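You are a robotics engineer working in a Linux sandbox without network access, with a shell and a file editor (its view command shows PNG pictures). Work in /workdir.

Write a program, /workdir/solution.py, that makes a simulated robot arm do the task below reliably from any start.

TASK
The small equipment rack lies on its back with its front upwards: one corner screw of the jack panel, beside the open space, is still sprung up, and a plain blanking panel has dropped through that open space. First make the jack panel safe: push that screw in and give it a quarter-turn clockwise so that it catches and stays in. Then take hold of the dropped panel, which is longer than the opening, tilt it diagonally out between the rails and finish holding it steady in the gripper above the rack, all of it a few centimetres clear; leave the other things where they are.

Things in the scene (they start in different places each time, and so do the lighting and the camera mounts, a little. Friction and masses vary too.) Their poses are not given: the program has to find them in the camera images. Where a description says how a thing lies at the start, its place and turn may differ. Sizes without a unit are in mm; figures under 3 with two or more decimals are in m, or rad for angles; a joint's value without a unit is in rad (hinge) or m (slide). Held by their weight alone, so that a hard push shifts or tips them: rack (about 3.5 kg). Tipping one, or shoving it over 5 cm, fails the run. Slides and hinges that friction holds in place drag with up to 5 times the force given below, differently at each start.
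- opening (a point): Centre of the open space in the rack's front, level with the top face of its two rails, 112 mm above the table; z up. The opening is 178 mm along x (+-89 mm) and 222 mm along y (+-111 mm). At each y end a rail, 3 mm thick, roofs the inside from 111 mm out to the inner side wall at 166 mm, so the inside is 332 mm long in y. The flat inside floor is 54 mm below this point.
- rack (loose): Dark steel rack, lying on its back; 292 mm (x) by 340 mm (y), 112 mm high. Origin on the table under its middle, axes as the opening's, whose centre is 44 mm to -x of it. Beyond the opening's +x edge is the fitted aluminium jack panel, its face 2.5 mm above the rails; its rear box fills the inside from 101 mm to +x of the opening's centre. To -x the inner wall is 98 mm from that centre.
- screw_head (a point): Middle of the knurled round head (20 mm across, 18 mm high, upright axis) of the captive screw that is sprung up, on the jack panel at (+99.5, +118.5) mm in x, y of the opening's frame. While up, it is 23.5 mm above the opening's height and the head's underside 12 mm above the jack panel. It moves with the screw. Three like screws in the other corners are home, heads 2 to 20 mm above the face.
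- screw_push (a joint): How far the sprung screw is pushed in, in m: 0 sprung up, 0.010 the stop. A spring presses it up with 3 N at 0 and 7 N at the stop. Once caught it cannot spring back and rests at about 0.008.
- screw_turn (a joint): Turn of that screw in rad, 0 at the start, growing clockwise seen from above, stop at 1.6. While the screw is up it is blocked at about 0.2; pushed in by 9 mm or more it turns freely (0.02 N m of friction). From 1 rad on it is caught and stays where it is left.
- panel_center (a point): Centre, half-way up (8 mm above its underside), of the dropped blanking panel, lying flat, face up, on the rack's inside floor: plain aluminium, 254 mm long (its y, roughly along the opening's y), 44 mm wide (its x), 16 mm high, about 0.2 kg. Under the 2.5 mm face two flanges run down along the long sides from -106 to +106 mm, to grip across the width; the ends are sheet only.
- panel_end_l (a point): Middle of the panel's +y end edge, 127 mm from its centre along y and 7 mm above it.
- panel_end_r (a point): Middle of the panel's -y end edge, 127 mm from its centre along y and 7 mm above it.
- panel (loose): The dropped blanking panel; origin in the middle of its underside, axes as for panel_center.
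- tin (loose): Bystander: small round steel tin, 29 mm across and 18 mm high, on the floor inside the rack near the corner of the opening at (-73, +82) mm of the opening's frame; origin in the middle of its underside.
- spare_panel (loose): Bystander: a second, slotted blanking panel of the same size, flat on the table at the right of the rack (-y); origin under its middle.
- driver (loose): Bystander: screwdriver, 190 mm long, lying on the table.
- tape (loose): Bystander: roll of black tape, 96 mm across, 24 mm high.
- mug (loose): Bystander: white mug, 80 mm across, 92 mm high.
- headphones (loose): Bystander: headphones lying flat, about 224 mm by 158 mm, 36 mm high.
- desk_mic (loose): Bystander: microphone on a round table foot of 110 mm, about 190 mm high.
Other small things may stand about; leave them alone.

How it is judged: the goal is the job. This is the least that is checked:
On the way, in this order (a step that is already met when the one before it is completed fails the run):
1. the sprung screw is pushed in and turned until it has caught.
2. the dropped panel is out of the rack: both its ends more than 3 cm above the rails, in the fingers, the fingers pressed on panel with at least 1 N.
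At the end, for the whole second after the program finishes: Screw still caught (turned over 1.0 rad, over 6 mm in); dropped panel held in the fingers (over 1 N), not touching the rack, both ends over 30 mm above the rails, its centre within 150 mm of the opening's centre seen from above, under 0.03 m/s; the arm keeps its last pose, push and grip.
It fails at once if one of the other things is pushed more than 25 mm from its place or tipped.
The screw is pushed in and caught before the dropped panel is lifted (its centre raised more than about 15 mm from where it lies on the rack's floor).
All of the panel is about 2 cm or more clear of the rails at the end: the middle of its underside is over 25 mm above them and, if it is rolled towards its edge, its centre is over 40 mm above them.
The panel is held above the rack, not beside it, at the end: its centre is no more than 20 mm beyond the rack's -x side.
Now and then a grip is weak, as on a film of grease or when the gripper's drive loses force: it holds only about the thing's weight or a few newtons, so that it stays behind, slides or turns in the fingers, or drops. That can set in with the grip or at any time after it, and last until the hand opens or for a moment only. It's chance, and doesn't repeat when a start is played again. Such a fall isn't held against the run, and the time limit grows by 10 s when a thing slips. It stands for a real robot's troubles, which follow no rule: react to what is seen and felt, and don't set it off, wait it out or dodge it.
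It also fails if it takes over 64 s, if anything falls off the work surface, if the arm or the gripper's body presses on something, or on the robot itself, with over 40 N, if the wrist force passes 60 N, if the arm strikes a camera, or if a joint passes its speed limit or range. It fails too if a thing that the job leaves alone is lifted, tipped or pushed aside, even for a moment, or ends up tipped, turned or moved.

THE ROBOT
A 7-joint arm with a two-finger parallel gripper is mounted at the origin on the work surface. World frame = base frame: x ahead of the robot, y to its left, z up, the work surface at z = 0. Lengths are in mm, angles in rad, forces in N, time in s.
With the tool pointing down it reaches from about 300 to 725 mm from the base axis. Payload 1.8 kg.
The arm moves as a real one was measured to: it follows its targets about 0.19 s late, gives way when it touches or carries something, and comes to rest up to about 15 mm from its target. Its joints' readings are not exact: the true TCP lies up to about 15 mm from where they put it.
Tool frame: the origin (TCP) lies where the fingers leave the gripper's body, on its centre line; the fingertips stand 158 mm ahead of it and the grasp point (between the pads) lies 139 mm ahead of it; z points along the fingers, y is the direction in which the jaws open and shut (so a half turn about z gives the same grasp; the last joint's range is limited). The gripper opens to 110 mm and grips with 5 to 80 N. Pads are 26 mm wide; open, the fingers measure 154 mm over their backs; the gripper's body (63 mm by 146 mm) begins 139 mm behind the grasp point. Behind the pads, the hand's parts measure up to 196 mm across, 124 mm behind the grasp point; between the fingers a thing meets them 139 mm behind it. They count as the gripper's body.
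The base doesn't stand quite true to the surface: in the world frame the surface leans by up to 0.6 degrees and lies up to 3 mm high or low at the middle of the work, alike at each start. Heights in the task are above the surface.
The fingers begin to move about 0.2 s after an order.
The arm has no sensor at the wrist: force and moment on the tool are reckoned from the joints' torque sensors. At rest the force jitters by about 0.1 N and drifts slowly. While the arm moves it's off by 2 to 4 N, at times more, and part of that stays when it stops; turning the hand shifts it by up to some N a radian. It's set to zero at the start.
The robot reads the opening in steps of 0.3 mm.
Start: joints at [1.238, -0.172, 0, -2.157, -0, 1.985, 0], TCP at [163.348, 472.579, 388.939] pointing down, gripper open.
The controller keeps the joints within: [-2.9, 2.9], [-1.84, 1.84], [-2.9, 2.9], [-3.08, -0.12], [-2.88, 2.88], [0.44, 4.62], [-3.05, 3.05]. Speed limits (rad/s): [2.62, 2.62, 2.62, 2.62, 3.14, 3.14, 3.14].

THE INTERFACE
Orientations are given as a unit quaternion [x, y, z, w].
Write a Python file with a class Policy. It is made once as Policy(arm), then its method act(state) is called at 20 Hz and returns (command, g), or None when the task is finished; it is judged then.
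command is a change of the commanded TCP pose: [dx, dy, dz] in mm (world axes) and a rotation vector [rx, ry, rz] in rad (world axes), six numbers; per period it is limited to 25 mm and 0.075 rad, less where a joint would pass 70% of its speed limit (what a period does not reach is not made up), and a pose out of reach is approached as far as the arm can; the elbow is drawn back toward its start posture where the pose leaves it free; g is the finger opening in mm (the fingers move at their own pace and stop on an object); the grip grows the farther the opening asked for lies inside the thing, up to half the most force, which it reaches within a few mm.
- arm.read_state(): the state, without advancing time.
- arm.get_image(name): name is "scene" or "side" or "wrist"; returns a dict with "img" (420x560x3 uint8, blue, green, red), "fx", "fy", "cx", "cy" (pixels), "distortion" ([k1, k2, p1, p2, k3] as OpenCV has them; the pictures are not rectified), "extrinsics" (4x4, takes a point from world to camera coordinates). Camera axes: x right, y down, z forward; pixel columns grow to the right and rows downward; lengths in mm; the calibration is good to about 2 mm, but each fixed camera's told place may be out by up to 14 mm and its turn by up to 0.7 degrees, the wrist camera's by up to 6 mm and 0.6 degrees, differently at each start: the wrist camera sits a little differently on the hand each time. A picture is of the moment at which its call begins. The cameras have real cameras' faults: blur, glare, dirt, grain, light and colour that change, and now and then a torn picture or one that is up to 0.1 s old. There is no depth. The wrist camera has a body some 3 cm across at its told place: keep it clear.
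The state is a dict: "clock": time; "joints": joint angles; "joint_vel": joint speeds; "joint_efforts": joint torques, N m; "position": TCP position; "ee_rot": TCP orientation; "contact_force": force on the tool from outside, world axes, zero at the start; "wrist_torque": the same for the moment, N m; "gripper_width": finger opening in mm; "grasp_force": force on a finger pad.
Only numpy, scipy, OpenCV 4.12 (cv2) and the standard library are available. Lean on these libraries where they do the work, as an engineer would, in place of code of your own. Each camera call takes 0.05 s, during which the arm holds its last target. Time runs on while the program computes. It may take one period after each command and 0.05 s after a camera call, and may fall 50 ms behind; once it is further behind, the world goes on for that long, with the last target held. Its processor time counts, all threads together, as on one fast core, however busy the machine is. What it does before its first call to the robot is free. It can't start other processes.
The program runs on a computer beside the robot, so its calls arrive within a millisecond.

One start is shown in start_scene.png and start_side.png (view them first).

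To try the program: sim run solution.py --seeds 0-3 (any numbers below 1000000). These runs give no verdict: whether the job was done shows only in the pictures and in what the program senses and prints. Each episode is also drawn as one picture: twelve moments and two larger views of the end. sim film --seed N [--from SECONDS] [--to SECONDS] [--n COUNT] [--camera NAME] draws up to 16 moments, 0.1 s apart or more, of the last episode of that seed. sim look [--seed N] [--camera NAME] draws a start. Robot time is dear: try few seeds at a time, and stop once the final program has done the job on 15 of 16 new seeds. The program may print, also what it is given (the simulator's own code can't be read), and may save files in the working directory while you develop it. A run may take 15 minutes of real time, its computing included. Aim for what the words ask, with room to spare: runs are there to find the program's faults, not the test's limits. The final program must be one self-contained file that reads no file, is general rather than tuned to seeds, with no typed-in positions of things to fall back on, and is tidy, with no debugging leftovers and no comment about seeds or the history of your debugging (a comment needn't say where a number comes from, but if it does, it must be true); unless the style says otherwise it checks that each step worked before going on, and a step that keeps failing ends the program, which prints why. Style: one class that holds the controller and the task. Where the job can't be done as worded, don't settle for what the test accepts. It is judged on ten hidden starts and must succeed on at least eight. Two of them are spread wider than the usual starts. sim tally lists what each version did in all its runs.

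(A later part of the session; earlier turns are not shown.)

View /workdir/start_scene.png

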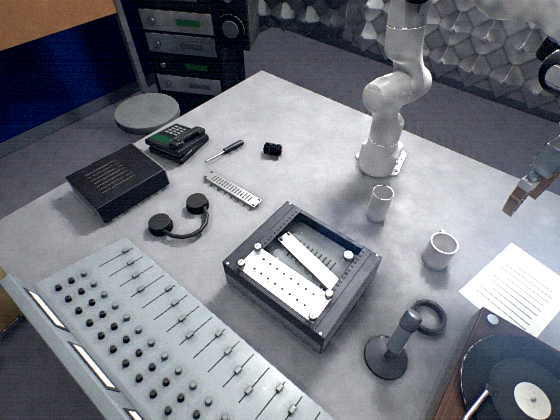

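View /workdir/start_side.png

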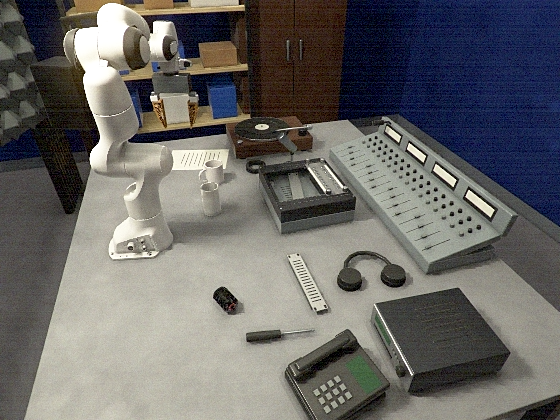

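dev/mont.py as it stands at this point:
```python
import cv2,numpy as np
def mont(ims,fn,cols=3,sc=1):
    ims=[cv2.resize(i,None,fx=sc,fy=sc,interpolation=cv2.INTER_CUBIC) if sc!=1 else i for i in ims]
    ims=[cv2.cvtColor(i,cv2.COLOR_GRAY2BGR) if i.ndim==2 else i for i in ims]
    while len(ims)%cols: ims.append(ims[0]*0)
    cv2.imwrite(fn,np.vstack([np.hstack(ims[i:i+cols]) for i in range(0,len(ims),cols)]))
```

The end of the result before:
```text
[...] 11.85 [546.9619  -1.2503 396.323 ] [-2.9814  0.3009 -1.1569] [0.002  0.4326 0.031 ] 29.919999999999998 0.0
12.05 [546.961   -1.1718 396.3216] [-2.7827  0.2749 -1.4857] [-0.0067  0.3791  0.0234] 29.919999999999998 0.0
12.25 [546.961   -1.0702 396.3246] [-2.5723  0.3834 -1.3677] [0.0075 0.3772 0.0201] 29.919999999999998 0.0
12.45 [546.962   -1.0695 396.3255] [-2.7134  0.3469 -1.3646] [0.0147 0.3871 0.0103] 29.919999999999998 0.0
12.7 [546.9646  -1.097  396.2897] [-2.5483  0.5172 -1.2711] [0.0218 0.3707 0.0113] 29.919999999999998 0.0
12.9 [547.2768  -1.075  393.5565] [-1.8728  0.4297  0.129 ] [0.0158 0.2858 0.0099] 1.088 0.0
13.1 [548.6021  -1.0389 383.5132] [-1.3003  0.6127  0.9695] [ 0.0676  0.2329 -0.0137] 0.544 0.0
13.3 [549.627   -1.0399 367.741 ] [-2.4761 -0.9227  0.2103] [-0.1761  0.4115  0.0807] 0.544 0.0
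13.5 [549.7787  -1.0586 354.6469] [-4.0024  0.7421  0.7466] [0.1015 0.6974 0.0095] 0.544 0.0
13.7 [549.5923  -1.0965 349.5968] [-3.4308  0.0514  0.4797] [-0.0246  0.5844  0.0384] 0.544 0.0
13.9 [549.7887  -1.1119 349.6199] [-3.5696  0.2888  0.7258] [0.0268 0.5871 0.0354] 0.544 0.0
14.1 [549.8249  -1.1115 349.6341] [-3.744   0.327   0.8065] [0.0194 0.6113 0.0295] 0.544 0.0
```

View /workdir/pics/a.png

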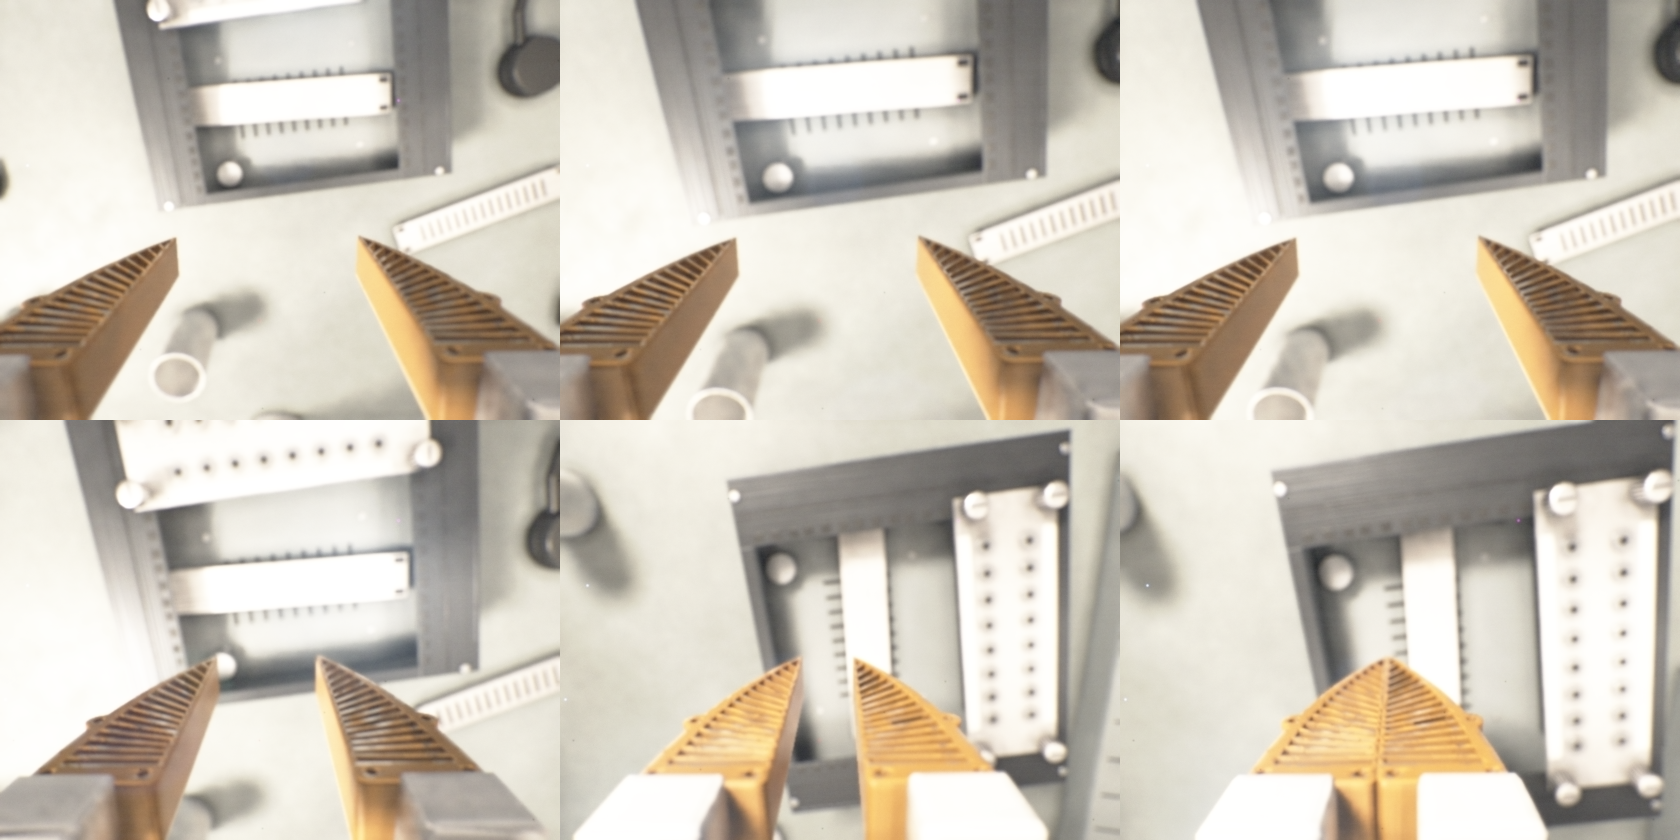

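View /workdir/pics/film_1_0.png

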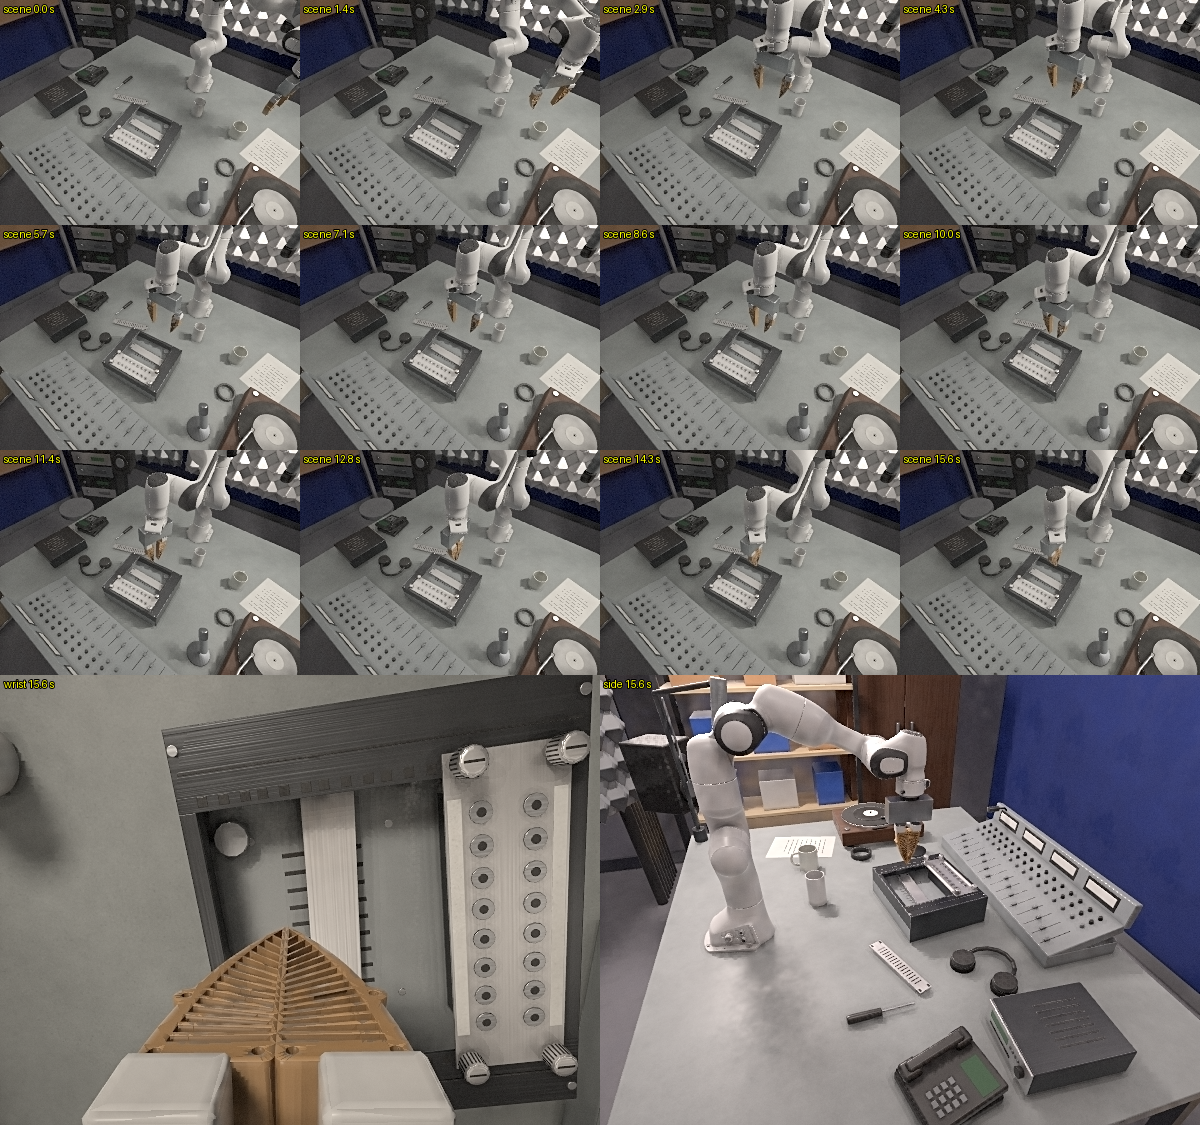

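```bash
cd /workdir/dev; cat > t1.py <<'E'
import pickle,glob,numpy as np,cv2
from mont import *
log,sh=pickle.load(open(glob.glob('../data/survey*')[0],'rb'))
def proj(im,P):
    E=im['extrinsics'];c=P@E[:3,:3].T+E[:3,3];x=c[...,0]/c[...,2];y=c[...,1]/c[...,2];r=x*x+y*y;k=im['distortion']
    f=1+k[0]*r+k[1]*r*r+k[4]*r**3
    return np.stack([im['fx']*x*f+im['cx'],im['fy']*y*f+im['cy']],-1).astype('f4')
X,Y=np.meshgrid(np.arange(350,850.),np.arange(250,-250.,-1))
P=np.stack([X,Y,X*0+112],-1)
mont([cv2.remap(sh[i][2]['img'],proj(sh[i][2],P),None,cv2.INTER_CUBIC) for i in (0,1,3,8,9,10)],'../pics/a.png')
mont([sh[i][2]['img'][200:420,100:440] for i in (2,3,9,10)],'../pics/b.png',2,2.5)
E
python3 t1.py
```

View /workdir/pics/a.png

View /workdir/pics/b.png

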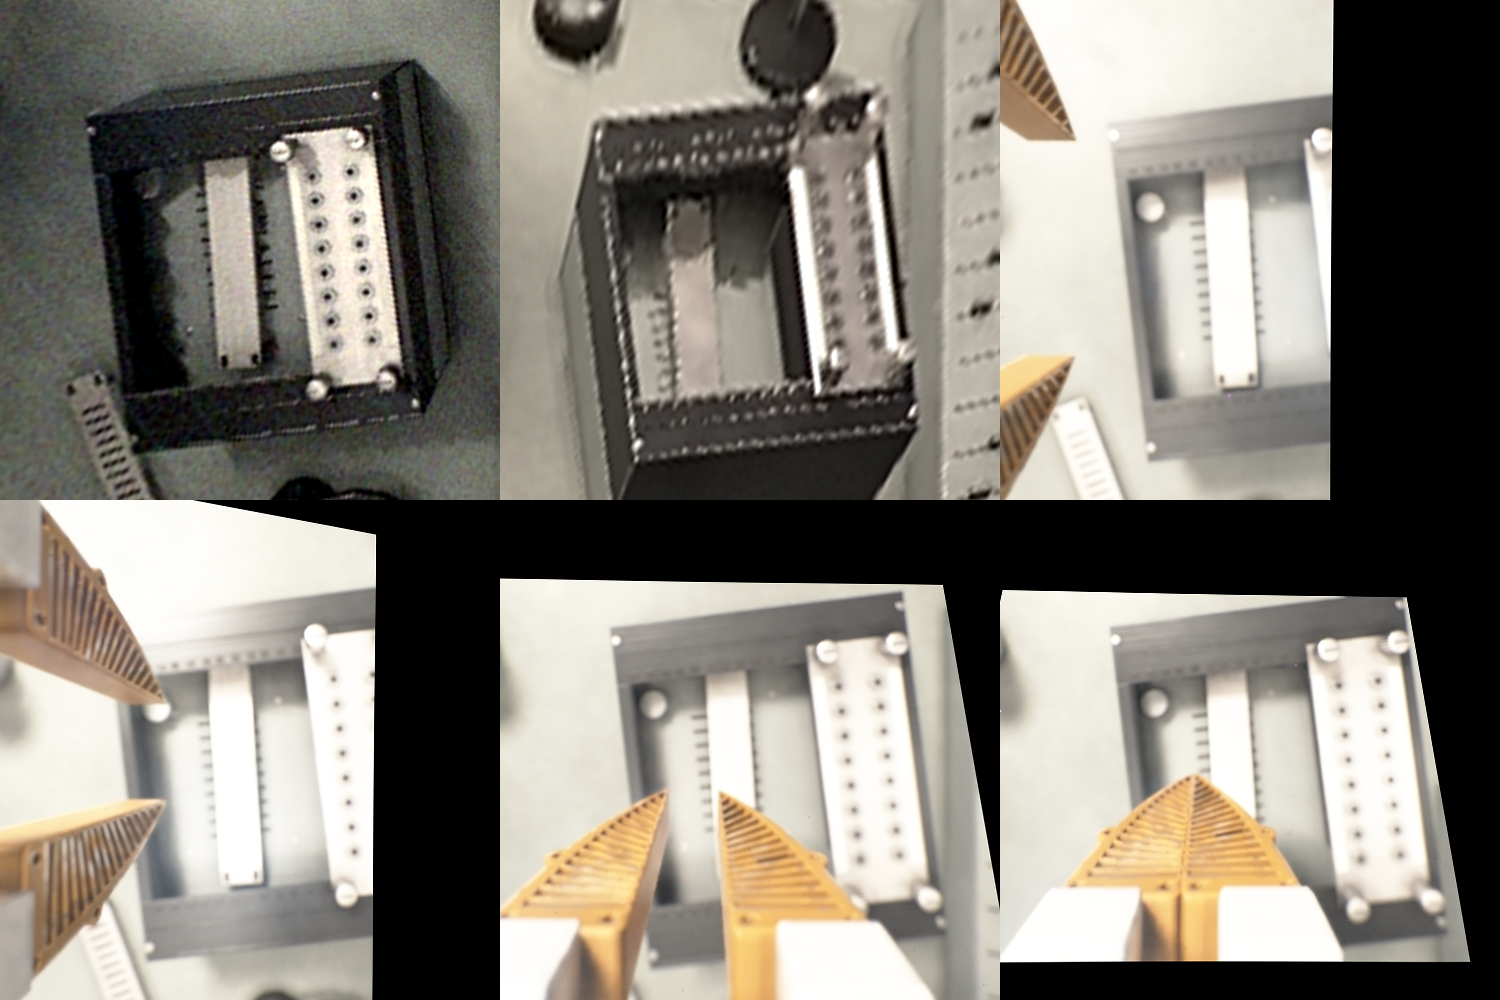

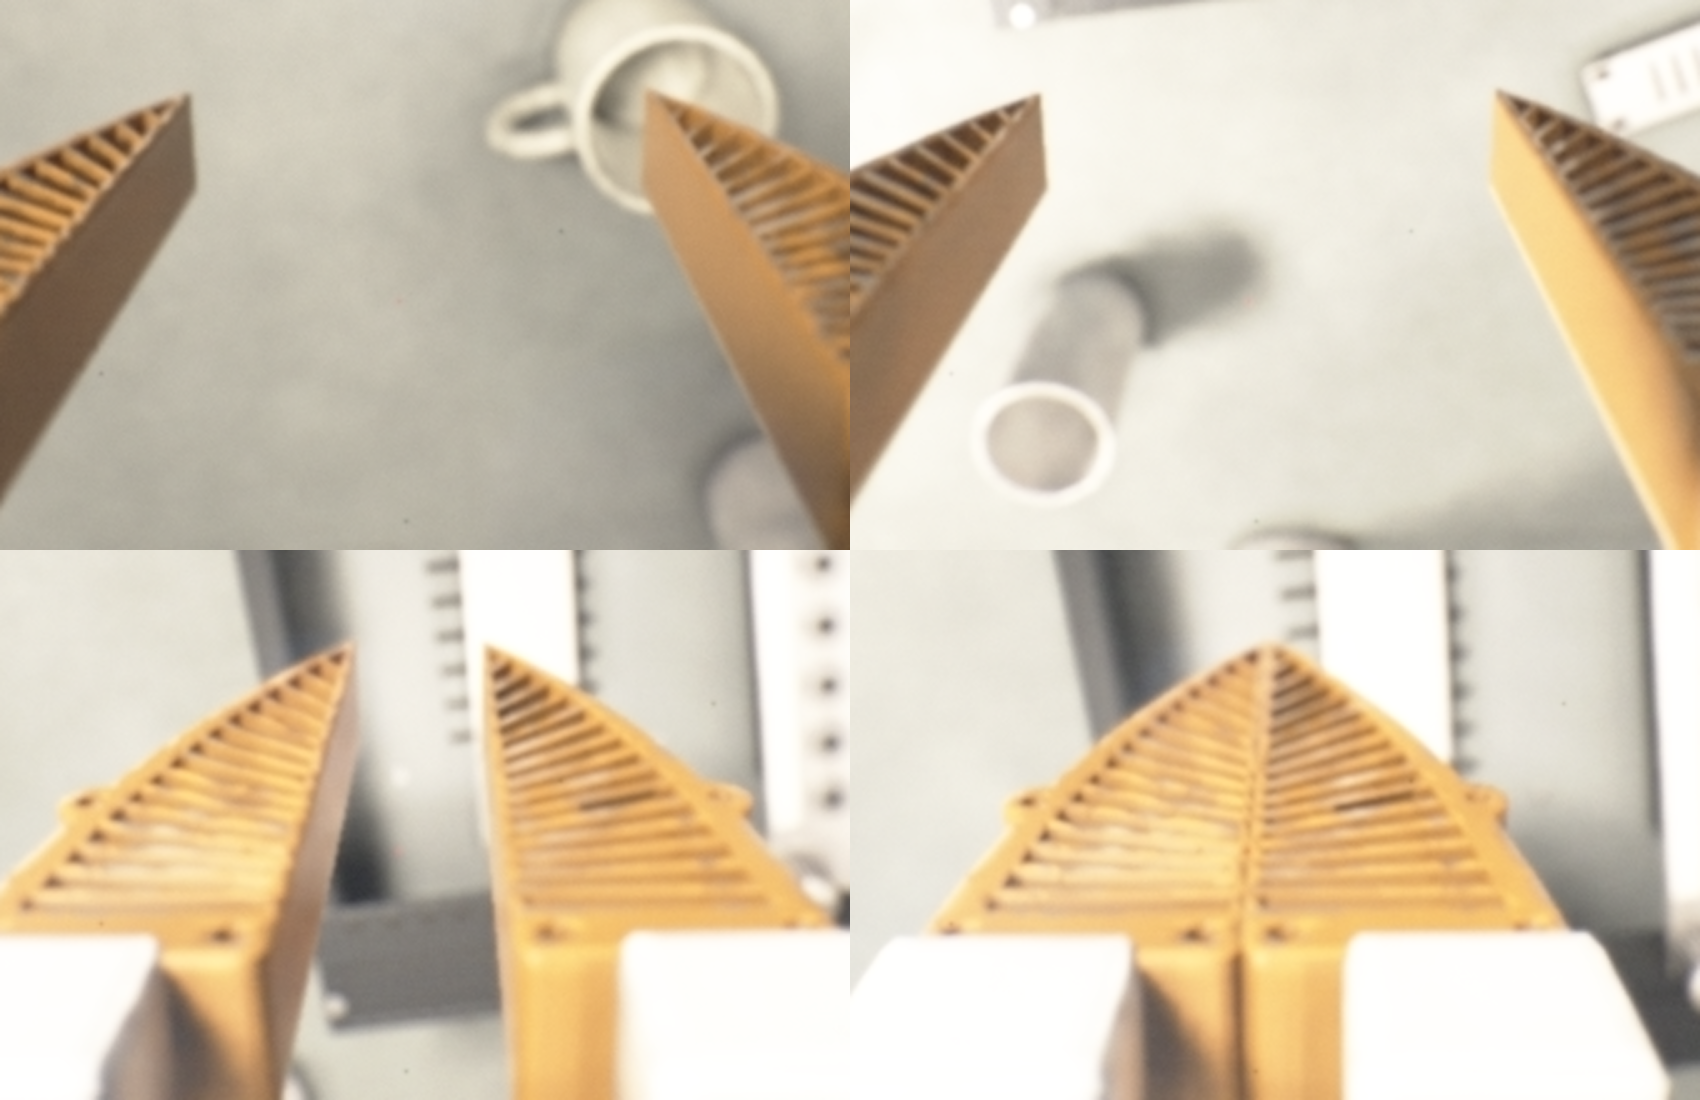

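```bash
cd /workdir/dev; cat > survey2.py <<'E'
import numpy as np, cv2, pickle, time
from scipy.spatial.transform import Rotation as Ro
cv2.setNumThreads(1)
def proj(im,P):
    E=im['extrinsics'];c=P@E[:3,:3].T+E[:3,3];z=np.maximum(c[...,2],1);x=c[...,0]/z;y=c[...,1]/z;r=np.minimum(x*x+y*y,1.5);k=im['distortion']
    f=1+k[0]*r+k[1]*r*r+k[4]*r**3
    return np.stack([im['fx']*x*f+im['cx'],im['fy']*y*f+im['cy']],-1).astype('f4')
def coarse(ims,c=(550,0),half=(450,550),yaws=np.radians(np.arange(-90,91,4)),res=6.):
    X,Y=np.meshgrid(np.arange(-half[0],half[0],res)+c[0],np.arange(-half[1],half[1],res)+c[1])
    P=np.stack([X,Y,X*0+112],-1)
    maps=[cv2.remap(cv2.GaussianBlur(np.log(cv2.cvtColor(i['img'],cv2.COLOR_BGR2GRAY).astype('f4')+20),(0,0),1),proj(i,P),None,cv2.INTER_LINEAR,borderMode=cv2.BORDER_REPLICATE) for i in ims]
    n=int(228/res);u,v=np.meshgrid(np.arange(-n,n+1)*res,np.arange(-n,n+1)*res)
    best=(-9,)
    for a in yaws:
        x=np.cos(a)*u+np.sin(a)*v+44;y=-np.sin(a)*u+np.cos(a)*v
        top=(abs(x-44)<146)&(abs(y)<170)&~((abs(x)<89)&(abs(y)<111)); jack=(abs(x-133)<44)&(abs(y)<127)
        s=sum(np.nan_to_num(cv2.matchTemplate(m,jack.astype('f4'),cv2.TM_CCOEFF_NORMED,mask=top.astype('f4')),posinf=0,neginf=0) for m in maps)/len(maps)
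        _,mx,_,(i,j)=cv2.minMaxLoc(s)
        if mx>best[0]: best=(mx,X[j+n,i+n]-44*np.cos(a),Y[j+n,i+n]-44*np.sin(a),a)
    return best
DOWN=Ro.from_rotvec([np.pi,0,0])
class Policy:
    def __init__(s, arm):
        s.arm=arm; s.log=[]; s.shots=[]; s.g=110; s.gen=s.run()
    def act(s, st):
        s.st=st
        return next(s.gen,None)
    def shot(s,n):
        st=s.arm.read_state(); im=s.arm.get_image(n); s.shots.append((n,dict(st),im)); return im
    def meas(s):
        R=Ro.from_quat(s.st['ee_rot']); return s.st['position']+R.apply([0,0,158]),R
    def step(s,p,R,gain):
        s.hist.append((p,R)); s.p,s.R=p,R
        pm,Rm=s.meas(); pd,Rd=s.hist[max(-len(s.hist),-5)]
        s.bp+=gain*(pd-pm); s.br+=gain*(Rd*Rm.inv()).as_rotvec()
        Rc=Ro.from_rotvec(s.br)*R; pc=p+s.bp-Rc.apply([0,0,158])
        c=np.r_[pc-s.pc,(Rc*s.Rc.inv()).as_rotvec()]; s.pc,s.Rc=pc,Rc
        s.log.append(dict(s.st,ref=p,tip=pm,bp=s.bp.copy(),br=s.br.copy(),er=(R*Rm.inv()).as_rotvec()))
        return c,s.g
    def move(s,p,R,T,hold=0.8):
        n=int(T*20); p0=s.p.copy(); R0=s.R; rv=(R*R0.inv()).as_rotvec()
        for i in range(1,n+1):
            u=i/n; u=u*u*(3-2*u)
            yield s.step(p0+(np.array(p)-p0)*u,Ro.from_rotvec(rv*u)*R0,0)
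        for i in range(int(hold*20)): yield s.step(s.p,s.R,0.12*(i>4))
        print(np.round(s.p,1),np.round(s.meas()[0]-s.p,1),np.round(s.log[-1]['er'],4),np.round(s.st['joints'],2))
    def run(s):
        s.p,s.R=s.meas(); s.pc=s.st['position'].copy(); s.Rc=s.R; s.hist=[]; s.bp=np.zeros(3); s.br=np.zeros(3)
        ims=[s.shot(n) for n in ('scene','side','wrist')]
        sc,x,y,a=coarse(ims[:2]); print(sc,x,y,a,s.arm.read_state()['clock'])
        o=np.array([x,y,112]);Z=Ro.from_rotvec([0,0,a])
        def mv(p,yaw,T,hold=1.0):
            yield from s.move(o+Z.apply(p),Z*Ro.from_rotvec([0,0,np.radians(yaw)])*DOWN,T,hold); s.shot('wrist')
        yield from mv([40,-30,150],90,2.2)
        yield from mv([99.5,118.5,65],90,1.2)
        yield from mv([99.5,118.5,65],0,1.6)
        yield from mv([99.5,0,65],-90,1.8)
        yield from mv([0,0,50],-90,1.2)
        yield from mv([0,0,50],90,3)
        pickle.dump((s.log,s.shots,(x,y,a)),open('/workdir/data/s2_%d.pkl'%(time.time()*10%1e7),'wb'))
E
python3 -c "
import pickle,glob,time
from survey2 import *
log,sh=pickle.load(open(glob.glob('../data/survey*')[0],'rb'))
for k in ([0],[1],[0,1]):
  t=time.time();print(coarse([sh[i][2] for i in k]),time.time()-t)
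"
```

```text
(0.9067434072494507, np.float64(560.2410366037959), np.float64(-20.59925238377675), np.float64(0.10471975511965978)) 0.15325403213500977
(0.809298038482666, np.float64(560.2410366037959), np.float64(-32.59925238377675), np.float64(0.10471975511965978)) 0.15227246284484863
(0.8465465307235718, np.float64(560.2410366037959), np.float64(-26.59925238377675), np.float64(0.10471975511965978)) 0.3024148941040039
```

```bash
cd /workdir; sim run dev/survey2.py --seeds 1-4; cd dev; python3 -c "
import pickle,glob
from mont import *
for k,f in enumerate(sorted(glob.glob('../data/s2*'))):
  log,sh,_=pickle.load(open(f,'rb'))
  mont([i['img'] for n,s,i in sh if n=='wrist'][1:],'../pics/a%d.png'%k)
"
```

```text
seed 1: ran (19.09 s, 0.34 s of it while the program computed)
  peaks (forces smoothed over 0.04 s; joint_speed as a share of its limit): {'wrist_N': 1.56, 'joint_speed': 0.47}
  printed:
    0.608354926109314 446.66845886746285 -80.35948018265506 -0.17453292519943295 0.4917
    [ 480.9 -116.8  262. ] [-0.6 -0.5  0.3] [ 0.0013 -0.0017  0.001 ] [ 0.35 -0.24 -0.54 -2.11 -0.13  1.9  -1.53]
    [565.2  19.1 177. ] [ 2.3  0.1 -0.2] [ 0.0014  0.0015 -0.0024] [ 0.21  0.07 -0.18 -2.02  0.01  2.09 -1.37]
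    [565.2  19.1 177. ] [ 2.1  1.2 -0.6] [-0.0042  0.0005  0.0043] [ 0.13  0.07 -0.1  -2.02  0.01  2.09  0.2 ]
    [544.7 -97.6 177. ] [-1.3  2.4  0.6] [-0.0088 -0.0042  0.0039] [-0.07  0.03 -0.11 -2.06  0.01  2.09  1.56]
    [446.7 -80.4 162. ] [-1.4  0.5  1.4] [-0.0011  0.0028  0.0002] [-0.13 -0.26 -0.05 -2.43 -0.01  2.17  1.58]
    [446.7 -80.4 162. ] [-0.9 -3.6 -0.2] [ 0.015   0.0017 -0.0014] [ 0.02 -0.26 -0.19 -2.43 -0.07  2.18 -1.52]
seed 2: ran (19.09 s, 0.34 s of it while the program computed)
  peaks (forces smoothed over 0.04 s; joint_speed as a share of its limit): {'wrist_N': 1.37, 'joint_speed': 0.48}
  printed:
    0.6289975643157959 536.2410366037959 102.59925238377676 -0.10471975511965978 0.4917
    [572.9  68.6 262. ] [ 0.  -0.6  0.6] [0.0013 0.0012 0.0012] [ 0.48  0.05 -0.37 -1.82  0.02  1.87 -1.36]
    [647.6 210.  177. ] [-0.7  4.1  1.8] [-0.013  -0.0096  0.001 ] [ 0.41  0.43 -0.12 -1.5   0.07  1.93 -1.19]
    [647.6 210.  177. ] [ 1.5  1.6 -0.3] [-0.0024 -0.0015  0.0034] [ 0.43  0.43 -0.15 -1.51  0.07  1.93  0.38]
    [635.2  92.2 177. ] [-0.3  3.6  0.6] [-0.0133 -0.0019  0.0047] [ 0.3   0.3  -0.18 -1.71  0.07  2.    1.78]
    [536.2 102.6 162. ] [-1.2  0.   0.9] [-0.0018  0.0009  0.0004] [ 0.26  0.02 -0.07 -2.12  0.    2.14  1.86]
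    [536.2 102.6 162. ] [ 0.3 -1.5  1.1] [0.0042 0.0055 0.0019] [ 0.22  0.02 -0.03 -2.12 -0.01  2.14 -1.27]
seed 3: ran (19.07 s, 0.33 s of it while the program computed)
  peaks (forces smoothed over 0.04 s; joint_speed as a share of its limit): {'wrist_N': 1.49, 'joint_speed': 0.48}
  printed:
    0.7388867139816284 518.0268036111598 15.535577854910043 -0.03490658503988659 0.475
    [557.  -15.8 262. ] [-0.1 -0.6  0.7] [0.0014 0.0011 0.0009] [ 0.43 -0.02 -0.45 -1.9  -0.01  1.88 -1.56]
    [621.6 130.5 177. ] [1.2 3.7 2.1] [-0.0112 -0.0042  0.0008] [ 0.33  0.28 -0.14 -1.73  0.06  2.   -1.36]
    [621.6 130.5 177. ] [ 1.1  1.9 -0.9] [-0.0064 -0.0025  0.0042] [ 0.34  0.28 -0.15 -1.73  0.05  2.01  0.21]
    [617.5  12.1 177. ] [0.  0.7 0.7] [-0.0021 -0.0001  0.0018] [ 0.18  0.22 -0.17 -1.81  0.04  2.03  1.6 ]
    [518.   15.5 162. ] [-1.2  0.2  1.1] [-0.0017  0.0017  0.0003] [ 0.11 -0.06 -0.08 -2.22 -0.    2.15  1.64]
    [518.   15.5 162. ] [-0.2 -0.8  1.2] [0.0057 0.0048 0.0006] [ 0.11 -0.06 -0.08 -2.22 -0.01  2.16 -1.5 ]
seed 4: ran (19.08 s, 0.33 s of it while the program computed)
  peaks (forces smoothed over 0.04 s; joint_speed as a share of its limit): {'wrist_N': 1.53, 'joint_speed': 0.48}
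  printed:
    0.8068245649337769 518.0268036111598 -8.464422145089957 -0.03490658503988659 0.4833
    [557.  -39.8 262. ] [-0.2 -0.6  0.8] [0.0014 0.001  0.0009] [ 0.4  -0.01 -0.47 -1.89 -0.01  1.88 -1.6 ]
    [621.6 106.5 177. ] [1.3 3.7 2. ] [-0.0114 -0.0037  0.0009] [ 0.3   0.27 -0.15 -1.75  0.06  2.01 -1.4 ]
    [621.6 106.5 177. ] [ 1.2  1.3 -0.9] [-0.0042 -0.002   0.0037] [ 0.3   0.27 -0.15 -1.75  0.05  2.02  0.18]
    [617.5 -11.9 177. ] [ 0.  -0.1  0.7] [0.0011 0.0001 0.001 ] [ 0.14  0.22 -0.17 -1.81  0.04  2.03  1.56]
    [518.   -8.5 162. ] [-1.2  0.3  1. ] [-0.0019  0.0017  0.0004] [ 0.06 -0.06 -0.08 -2.22 -0.    2.15  1.59]
    [518.   -8.5 162. ] [-0.3 -0.9  1.2] [0.006  0.0045 0.0006] [ 0.06 -0.06 -0.08 -2.22 -0.01  2.16 -1.54]
seed 1 drawn, picture: /workdir/pics/film_5_1.png
seed 2 drawn, picture: /workdir/pics/film_5_2.png
seed 3 drawn, picture: /workdir/pics/film_5_3.png
seed 4 drawn, picture: /workdir/pics/film_5_4.png
4 run
```

View /workdir/pics/a0.png

View /workdir/pics/a1.png

View /workdir/pics/a2.png

View /workdir/pics/a3.png

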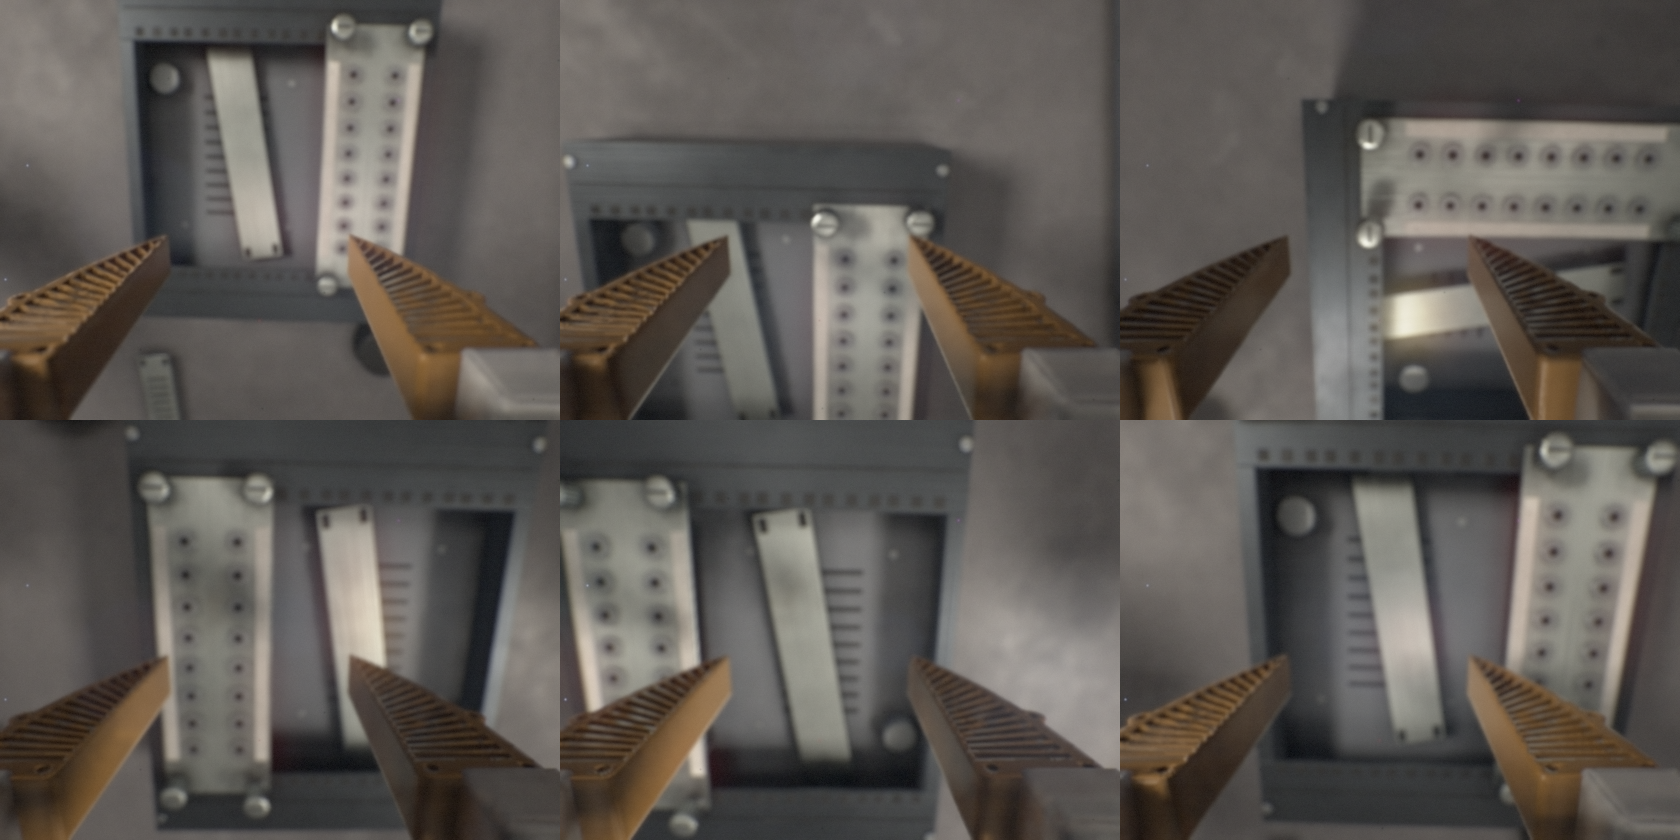

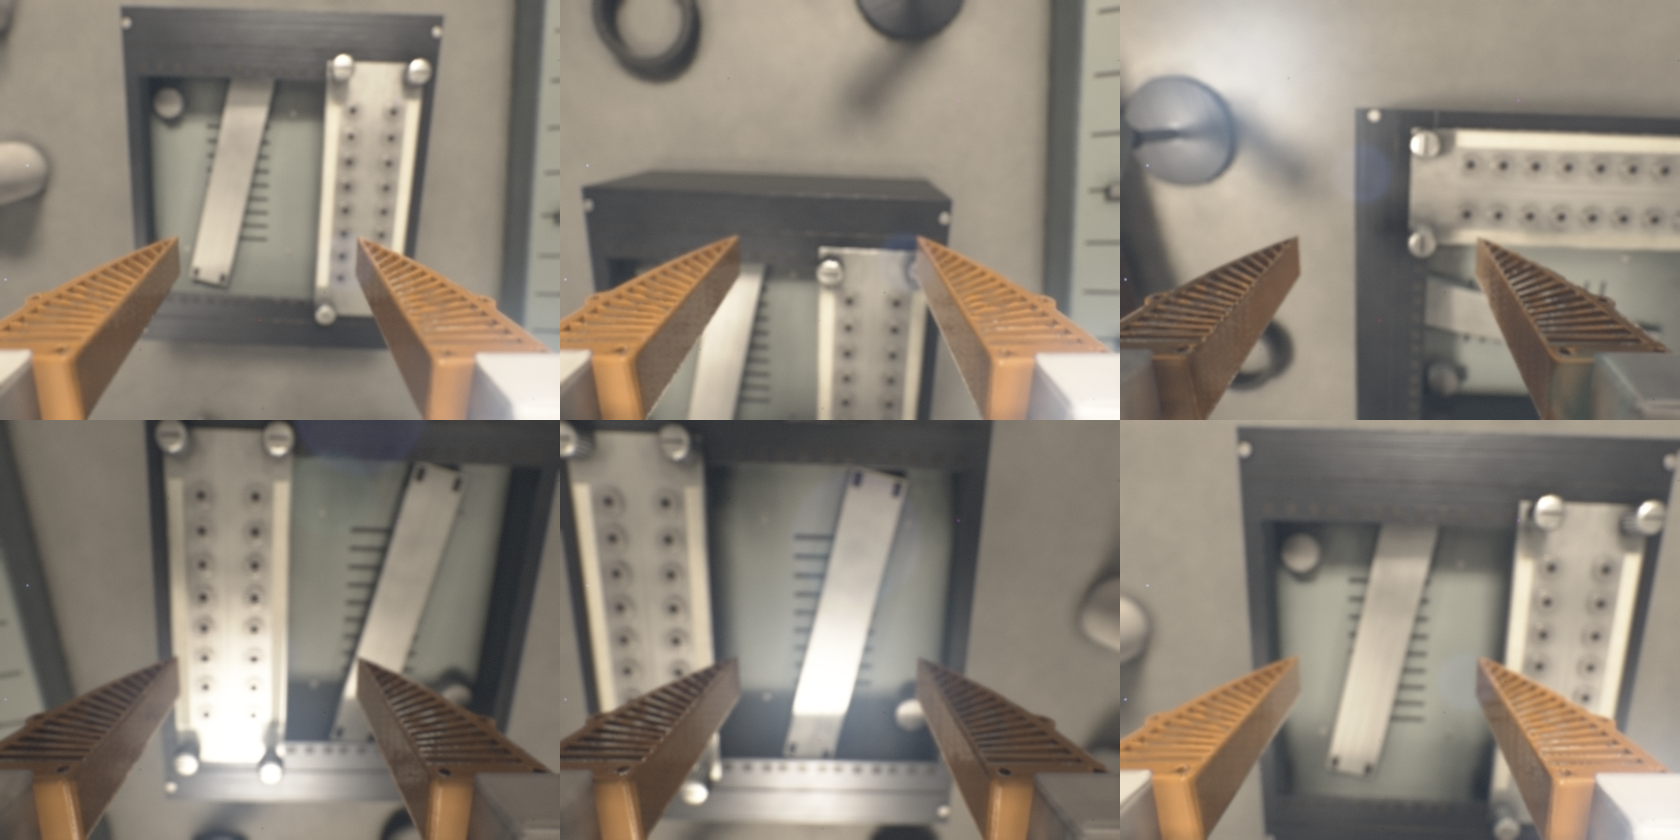

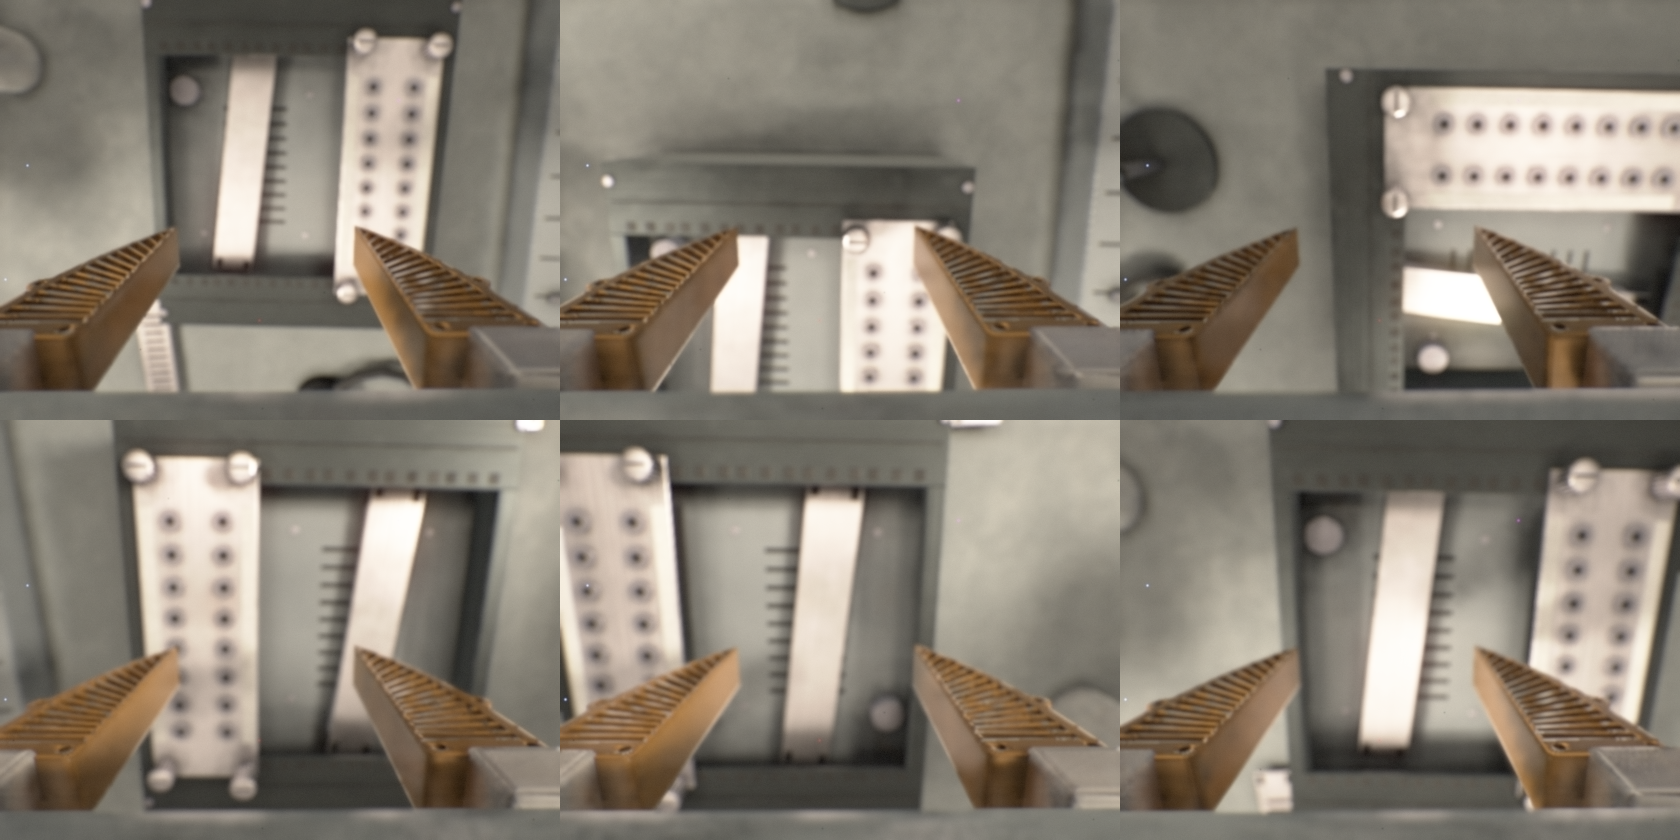

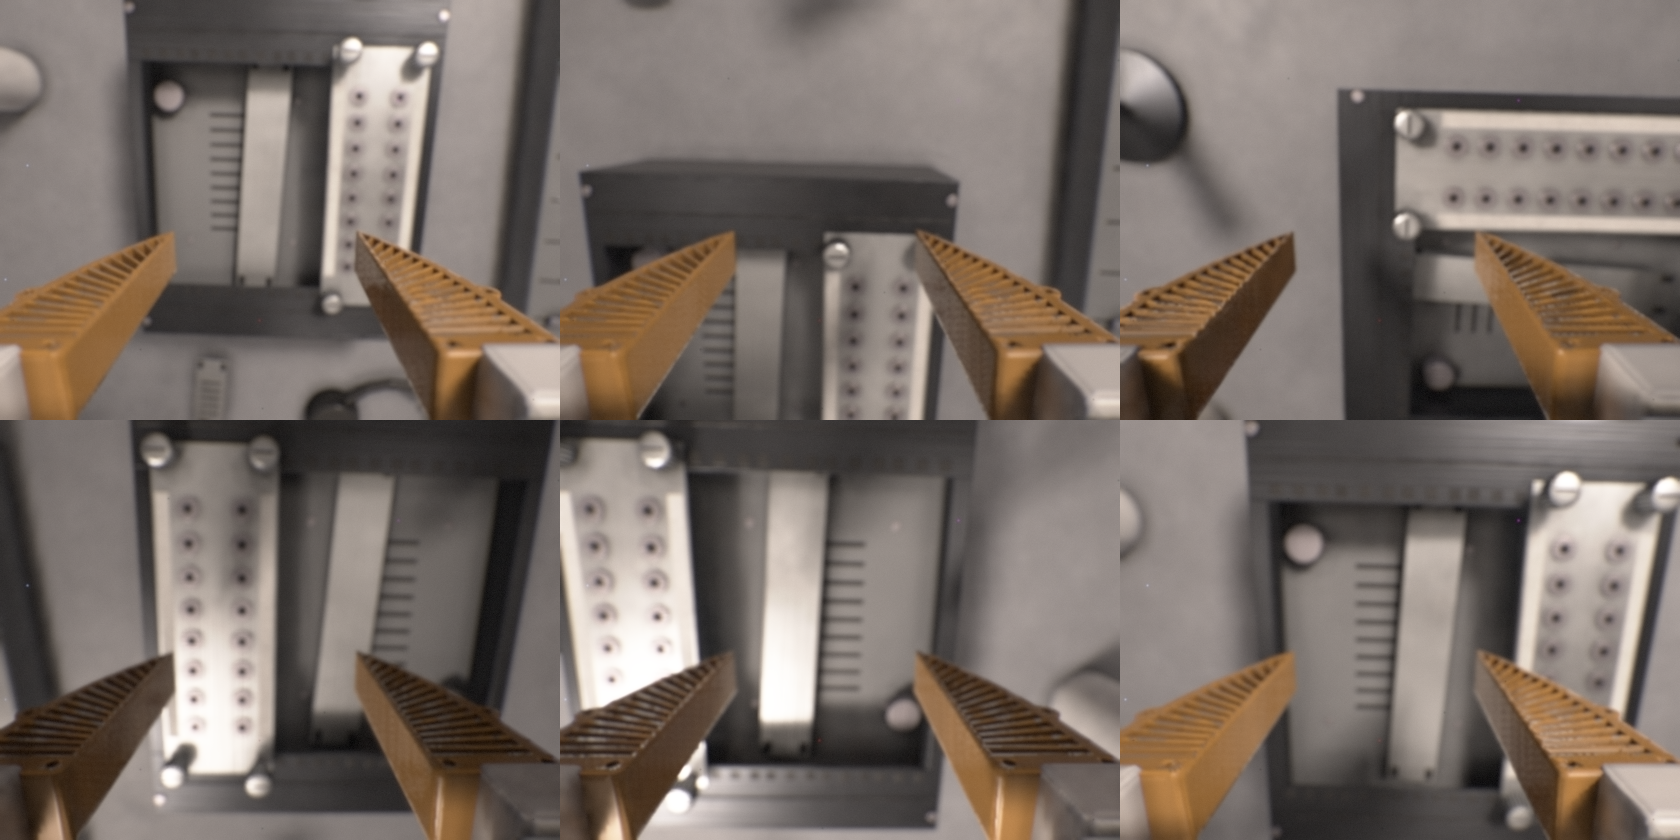

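```bash
cd /workdir/dev; cat > t2.py <<'E'
import pickle,glob,numpy as np,cv2
from mont import *
from survey2 import proj,coarse
from scipy.spatial.transform import Rotation as Ro
from scipy.optimize import least_squares
from scipy.ndimage import map_coordinates,maximum_filter
np.set_printoptions(precision=2,suppress=True,linewidth=150)
def T(v):
    M=np.eye(4);M[:3,:3]=Ro.from_rotvec(v[3:]).as_matrix();M[:3,3]=v[:3];return M
def ap(M,P): return P@M[:3,:3].T+M[:3,3]
H=np.array([[133.5+a*18.5,(j-3.5)*23.5,2.5] for a in(-1,1) for j in range(8)])
out=[];vis=[]
for f in sorted(glob.glob('../data/s2*')):
    log,sh,(x,y,a)=pickle.load(open(f,'rb'))
    W=[(s,i) for n,s,i in sh if n=='wrist'][1:]
    sc,x,y,a=coarse([W[0][1]],(x+44,y),(290,290),a+np.radians(np.arange(-6,7,1)),3.); print(sc,x,y,a)
    R=T(np.array([x,y,112,0,0,a]));obs=[]
    for s,im in W:
        X,Y=np.meshgrid(np.arange(60,210.),np.arange(-160,160.));P=ap(R,np.stack([X,Y,X*0+2.5],-1))
        g=cv2.remap(im['img'],proj(im,P),None,cv2.INTER_CUBIC,borderMode=cv2.BORDER_REPLICATE);L=np.log(cv2.cvtColor(g,6).astype('f4')+20)
        B=cv2.GaussianBlur(L,(0,0),1.5)
        xx=cv2.Sobel(B,5,2,0,scale=.25);yy=cv2.Sobel(B,5,0,2,scale=.25);xy=cv2.Sobel(B,5,1,1,scale=.25)
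        D=(xx+yy)/2-np.hypot((xx-yy)/2,xy)
        pk=np.argwhere((D==maximum_filter(D,9))&(D>0.004))
        pts=[]
        for j,i in pk:
            if 0<i<149 and 0<j<319:
                dx=(D[j,i+1]-D[j,i-1])/2/(2*D[j,i]-D[j,i+1]-D[j,i-1]);dy=(D[j+1,i]-D[j-1,i])/2/(2*D[j,i]-D[j+1,i]-D[j-1,i])
                pts.append([60+i+dx,-160+j+dy,D[j,i]])
        pts=np.array(pts)
        best=max(((np.maximum(0,3-np.linalg.norm(H[:,None,:2]+d-pts[:,:2],axis=2).min(1)).sum(),tuple(d)) for d in (pts[:,None,:2]-H[:,:2]).reshape(-1,2) if abs(d).max()<11.5))
        dd=np.linalg.norm(H[:,None,:2]+best[1]-pts[:,:2],axis=2);k=dd.argmin(1);ok=dd.min(1)<3
        print(np.array(best[1]),ok.sum(),pts[k[ok],2]*100)
        for p in pts: cv2.circle(g,(int(p[0]-60),int(p[1]+160)),4,(0,0,255))
        for p in pts[k[ok]]: cv2.circle(g,(int(p[0]-60),int(p[1]+160)),5,(0,255,0))
        vis.append(g)
        uv=proj(im,ap(R,np.c_[pts[k[ok],:2],np.full(ok.sum(),2.5)]))
        obs.append((s,im,np.flatnonzero(ok),uv))
    out.append((R,obs))
mont(vis,'../pics/a.png',12)
pickle.dump(out,open('../data/obs.pkl','wb'))
E
python3 t2.py
```

View /workdir/pics/a.png

```text
0.8276668787002563 448.4768627957656 -76.96388438608709 -0.19198621771937624
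[-0.69  1.35] 10 [2.94 3.07 3.57 3.67 4.06 3.02 3.15 3.38 3.94 3.88]
[-3.62  1.64] 9 [2.95 3.15 3.15 2.95 3.38 3.19 3.32 3.86 3.7 ]
[6.72 8.21] 6 [0.49 0.58 0.62 0.56 0.62 0.6 ]
[ 6.02 10.28] 11 [4.47 4.25 3.96 3.62 3.48 3.02 4.56 4.44 3.77 3.33 3.2 ]
[ 8.74 10.73] 9 [5.17 4.78 4.34 4.56 2.04 4.32 3.73 3.77 0.42]
[-1.34  2.01] 8 [1.95 4.17 4.41 4.61 3.38 3.67 3.82 4.31]
0.7890853881835938 534.6692415791669 76.72286882601963 -0.13962634015954636
[-1.49 -0.69] 11 [2.44 2.33 2.91 2.82 2.9  3.38 2.59 2.85 2.84 2.99 3.41]
[-5.64 -0.05] 9 [2.49 2.47 3.06 3.33 3.5  2.27 2.71 3.15 3.29]
[-11.    5.3] 9 [4.29 4.72 4.65 4.41 4.81 4.87 4.77 4.57 4.59]
[-6.17 10.63] 11 [5.06 4.81 4.72 4.95 4.64 4.12 4.08 4.38 4.07 5.05 4.24]
[-7.48  4.66] 10 [0.47 0.49 0.47 0.71 0.6  1.34 0.48 0.41 0.58 0.64]
[-1.68  2.29] 10 [0.41 3.97 3.88 4.15 4.16 2.06 3.6  3.83 3.58 3.78]
0.8061566948890686 540.0871040819586 -14.161640070400427 -0.05235987755982989
[-2.85 -0.17] 13 [2.71 3.27 3.88 3.69 4.06 4.09 4.39 3.12 3.41 3.96 3.94 4.29 4.19]
[-3.3   1.89] 10 [3.46 3.79 4.33 4.28 4.97 3.23 4.01 4.08 4.85 0.57]
[-2.29  2.5 ] 14 [4.45 4.93 5.32 5.04 5.32 5.8  5.66 5.3  5.01 5.8  6.24 5.62 6.05 6.02]
[-2.22  0.16] 15 [5.43 5.49 5.01 4.84 4.05 3.83 3.5  3.1  5.23 5.23 4.6  4.77 1.68 1.17 3.59]
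[0.94 1.15] 11 [5.35 4.93 4.93 4.62 4.11 4.67 4.33 4.27 3.81 3.7  3.5 ]
[-1.49  2.95] 12 [1.94 4.17 4.24 4.58 4.85 5.   2.98 3.5  3.98 4.06 4.54 4.5 ]
0.750476062297821 525.0871040819586 3.838359929599572 -0.05235987755982989
[-2.76 -7.29] 8 [2.9  3.19 2.94 3.59 0.59 6.2  2.93 0.85]
[-3.43 -3.23] 6 [3.3  3.69 3.86 4.39 4.15 4.53]
[-6.09 -4.94] 7 [2.17 4.54 4.59 4.98 4.8  4.82 0.45]
[-7.79 -4.17] 6 [0.43 0.57 1.21 0.82 0.56 0.97]
[4.8  1.29] 9 [6.31 5.28 6.61 4.9  4.82 4.6  4.9  1.15 0.65]
[-7.68 -4.47] 10 [0.43 0.87 0.46 0.72 0.75 5.09 1.09 0.41 0.6  0.71]
```

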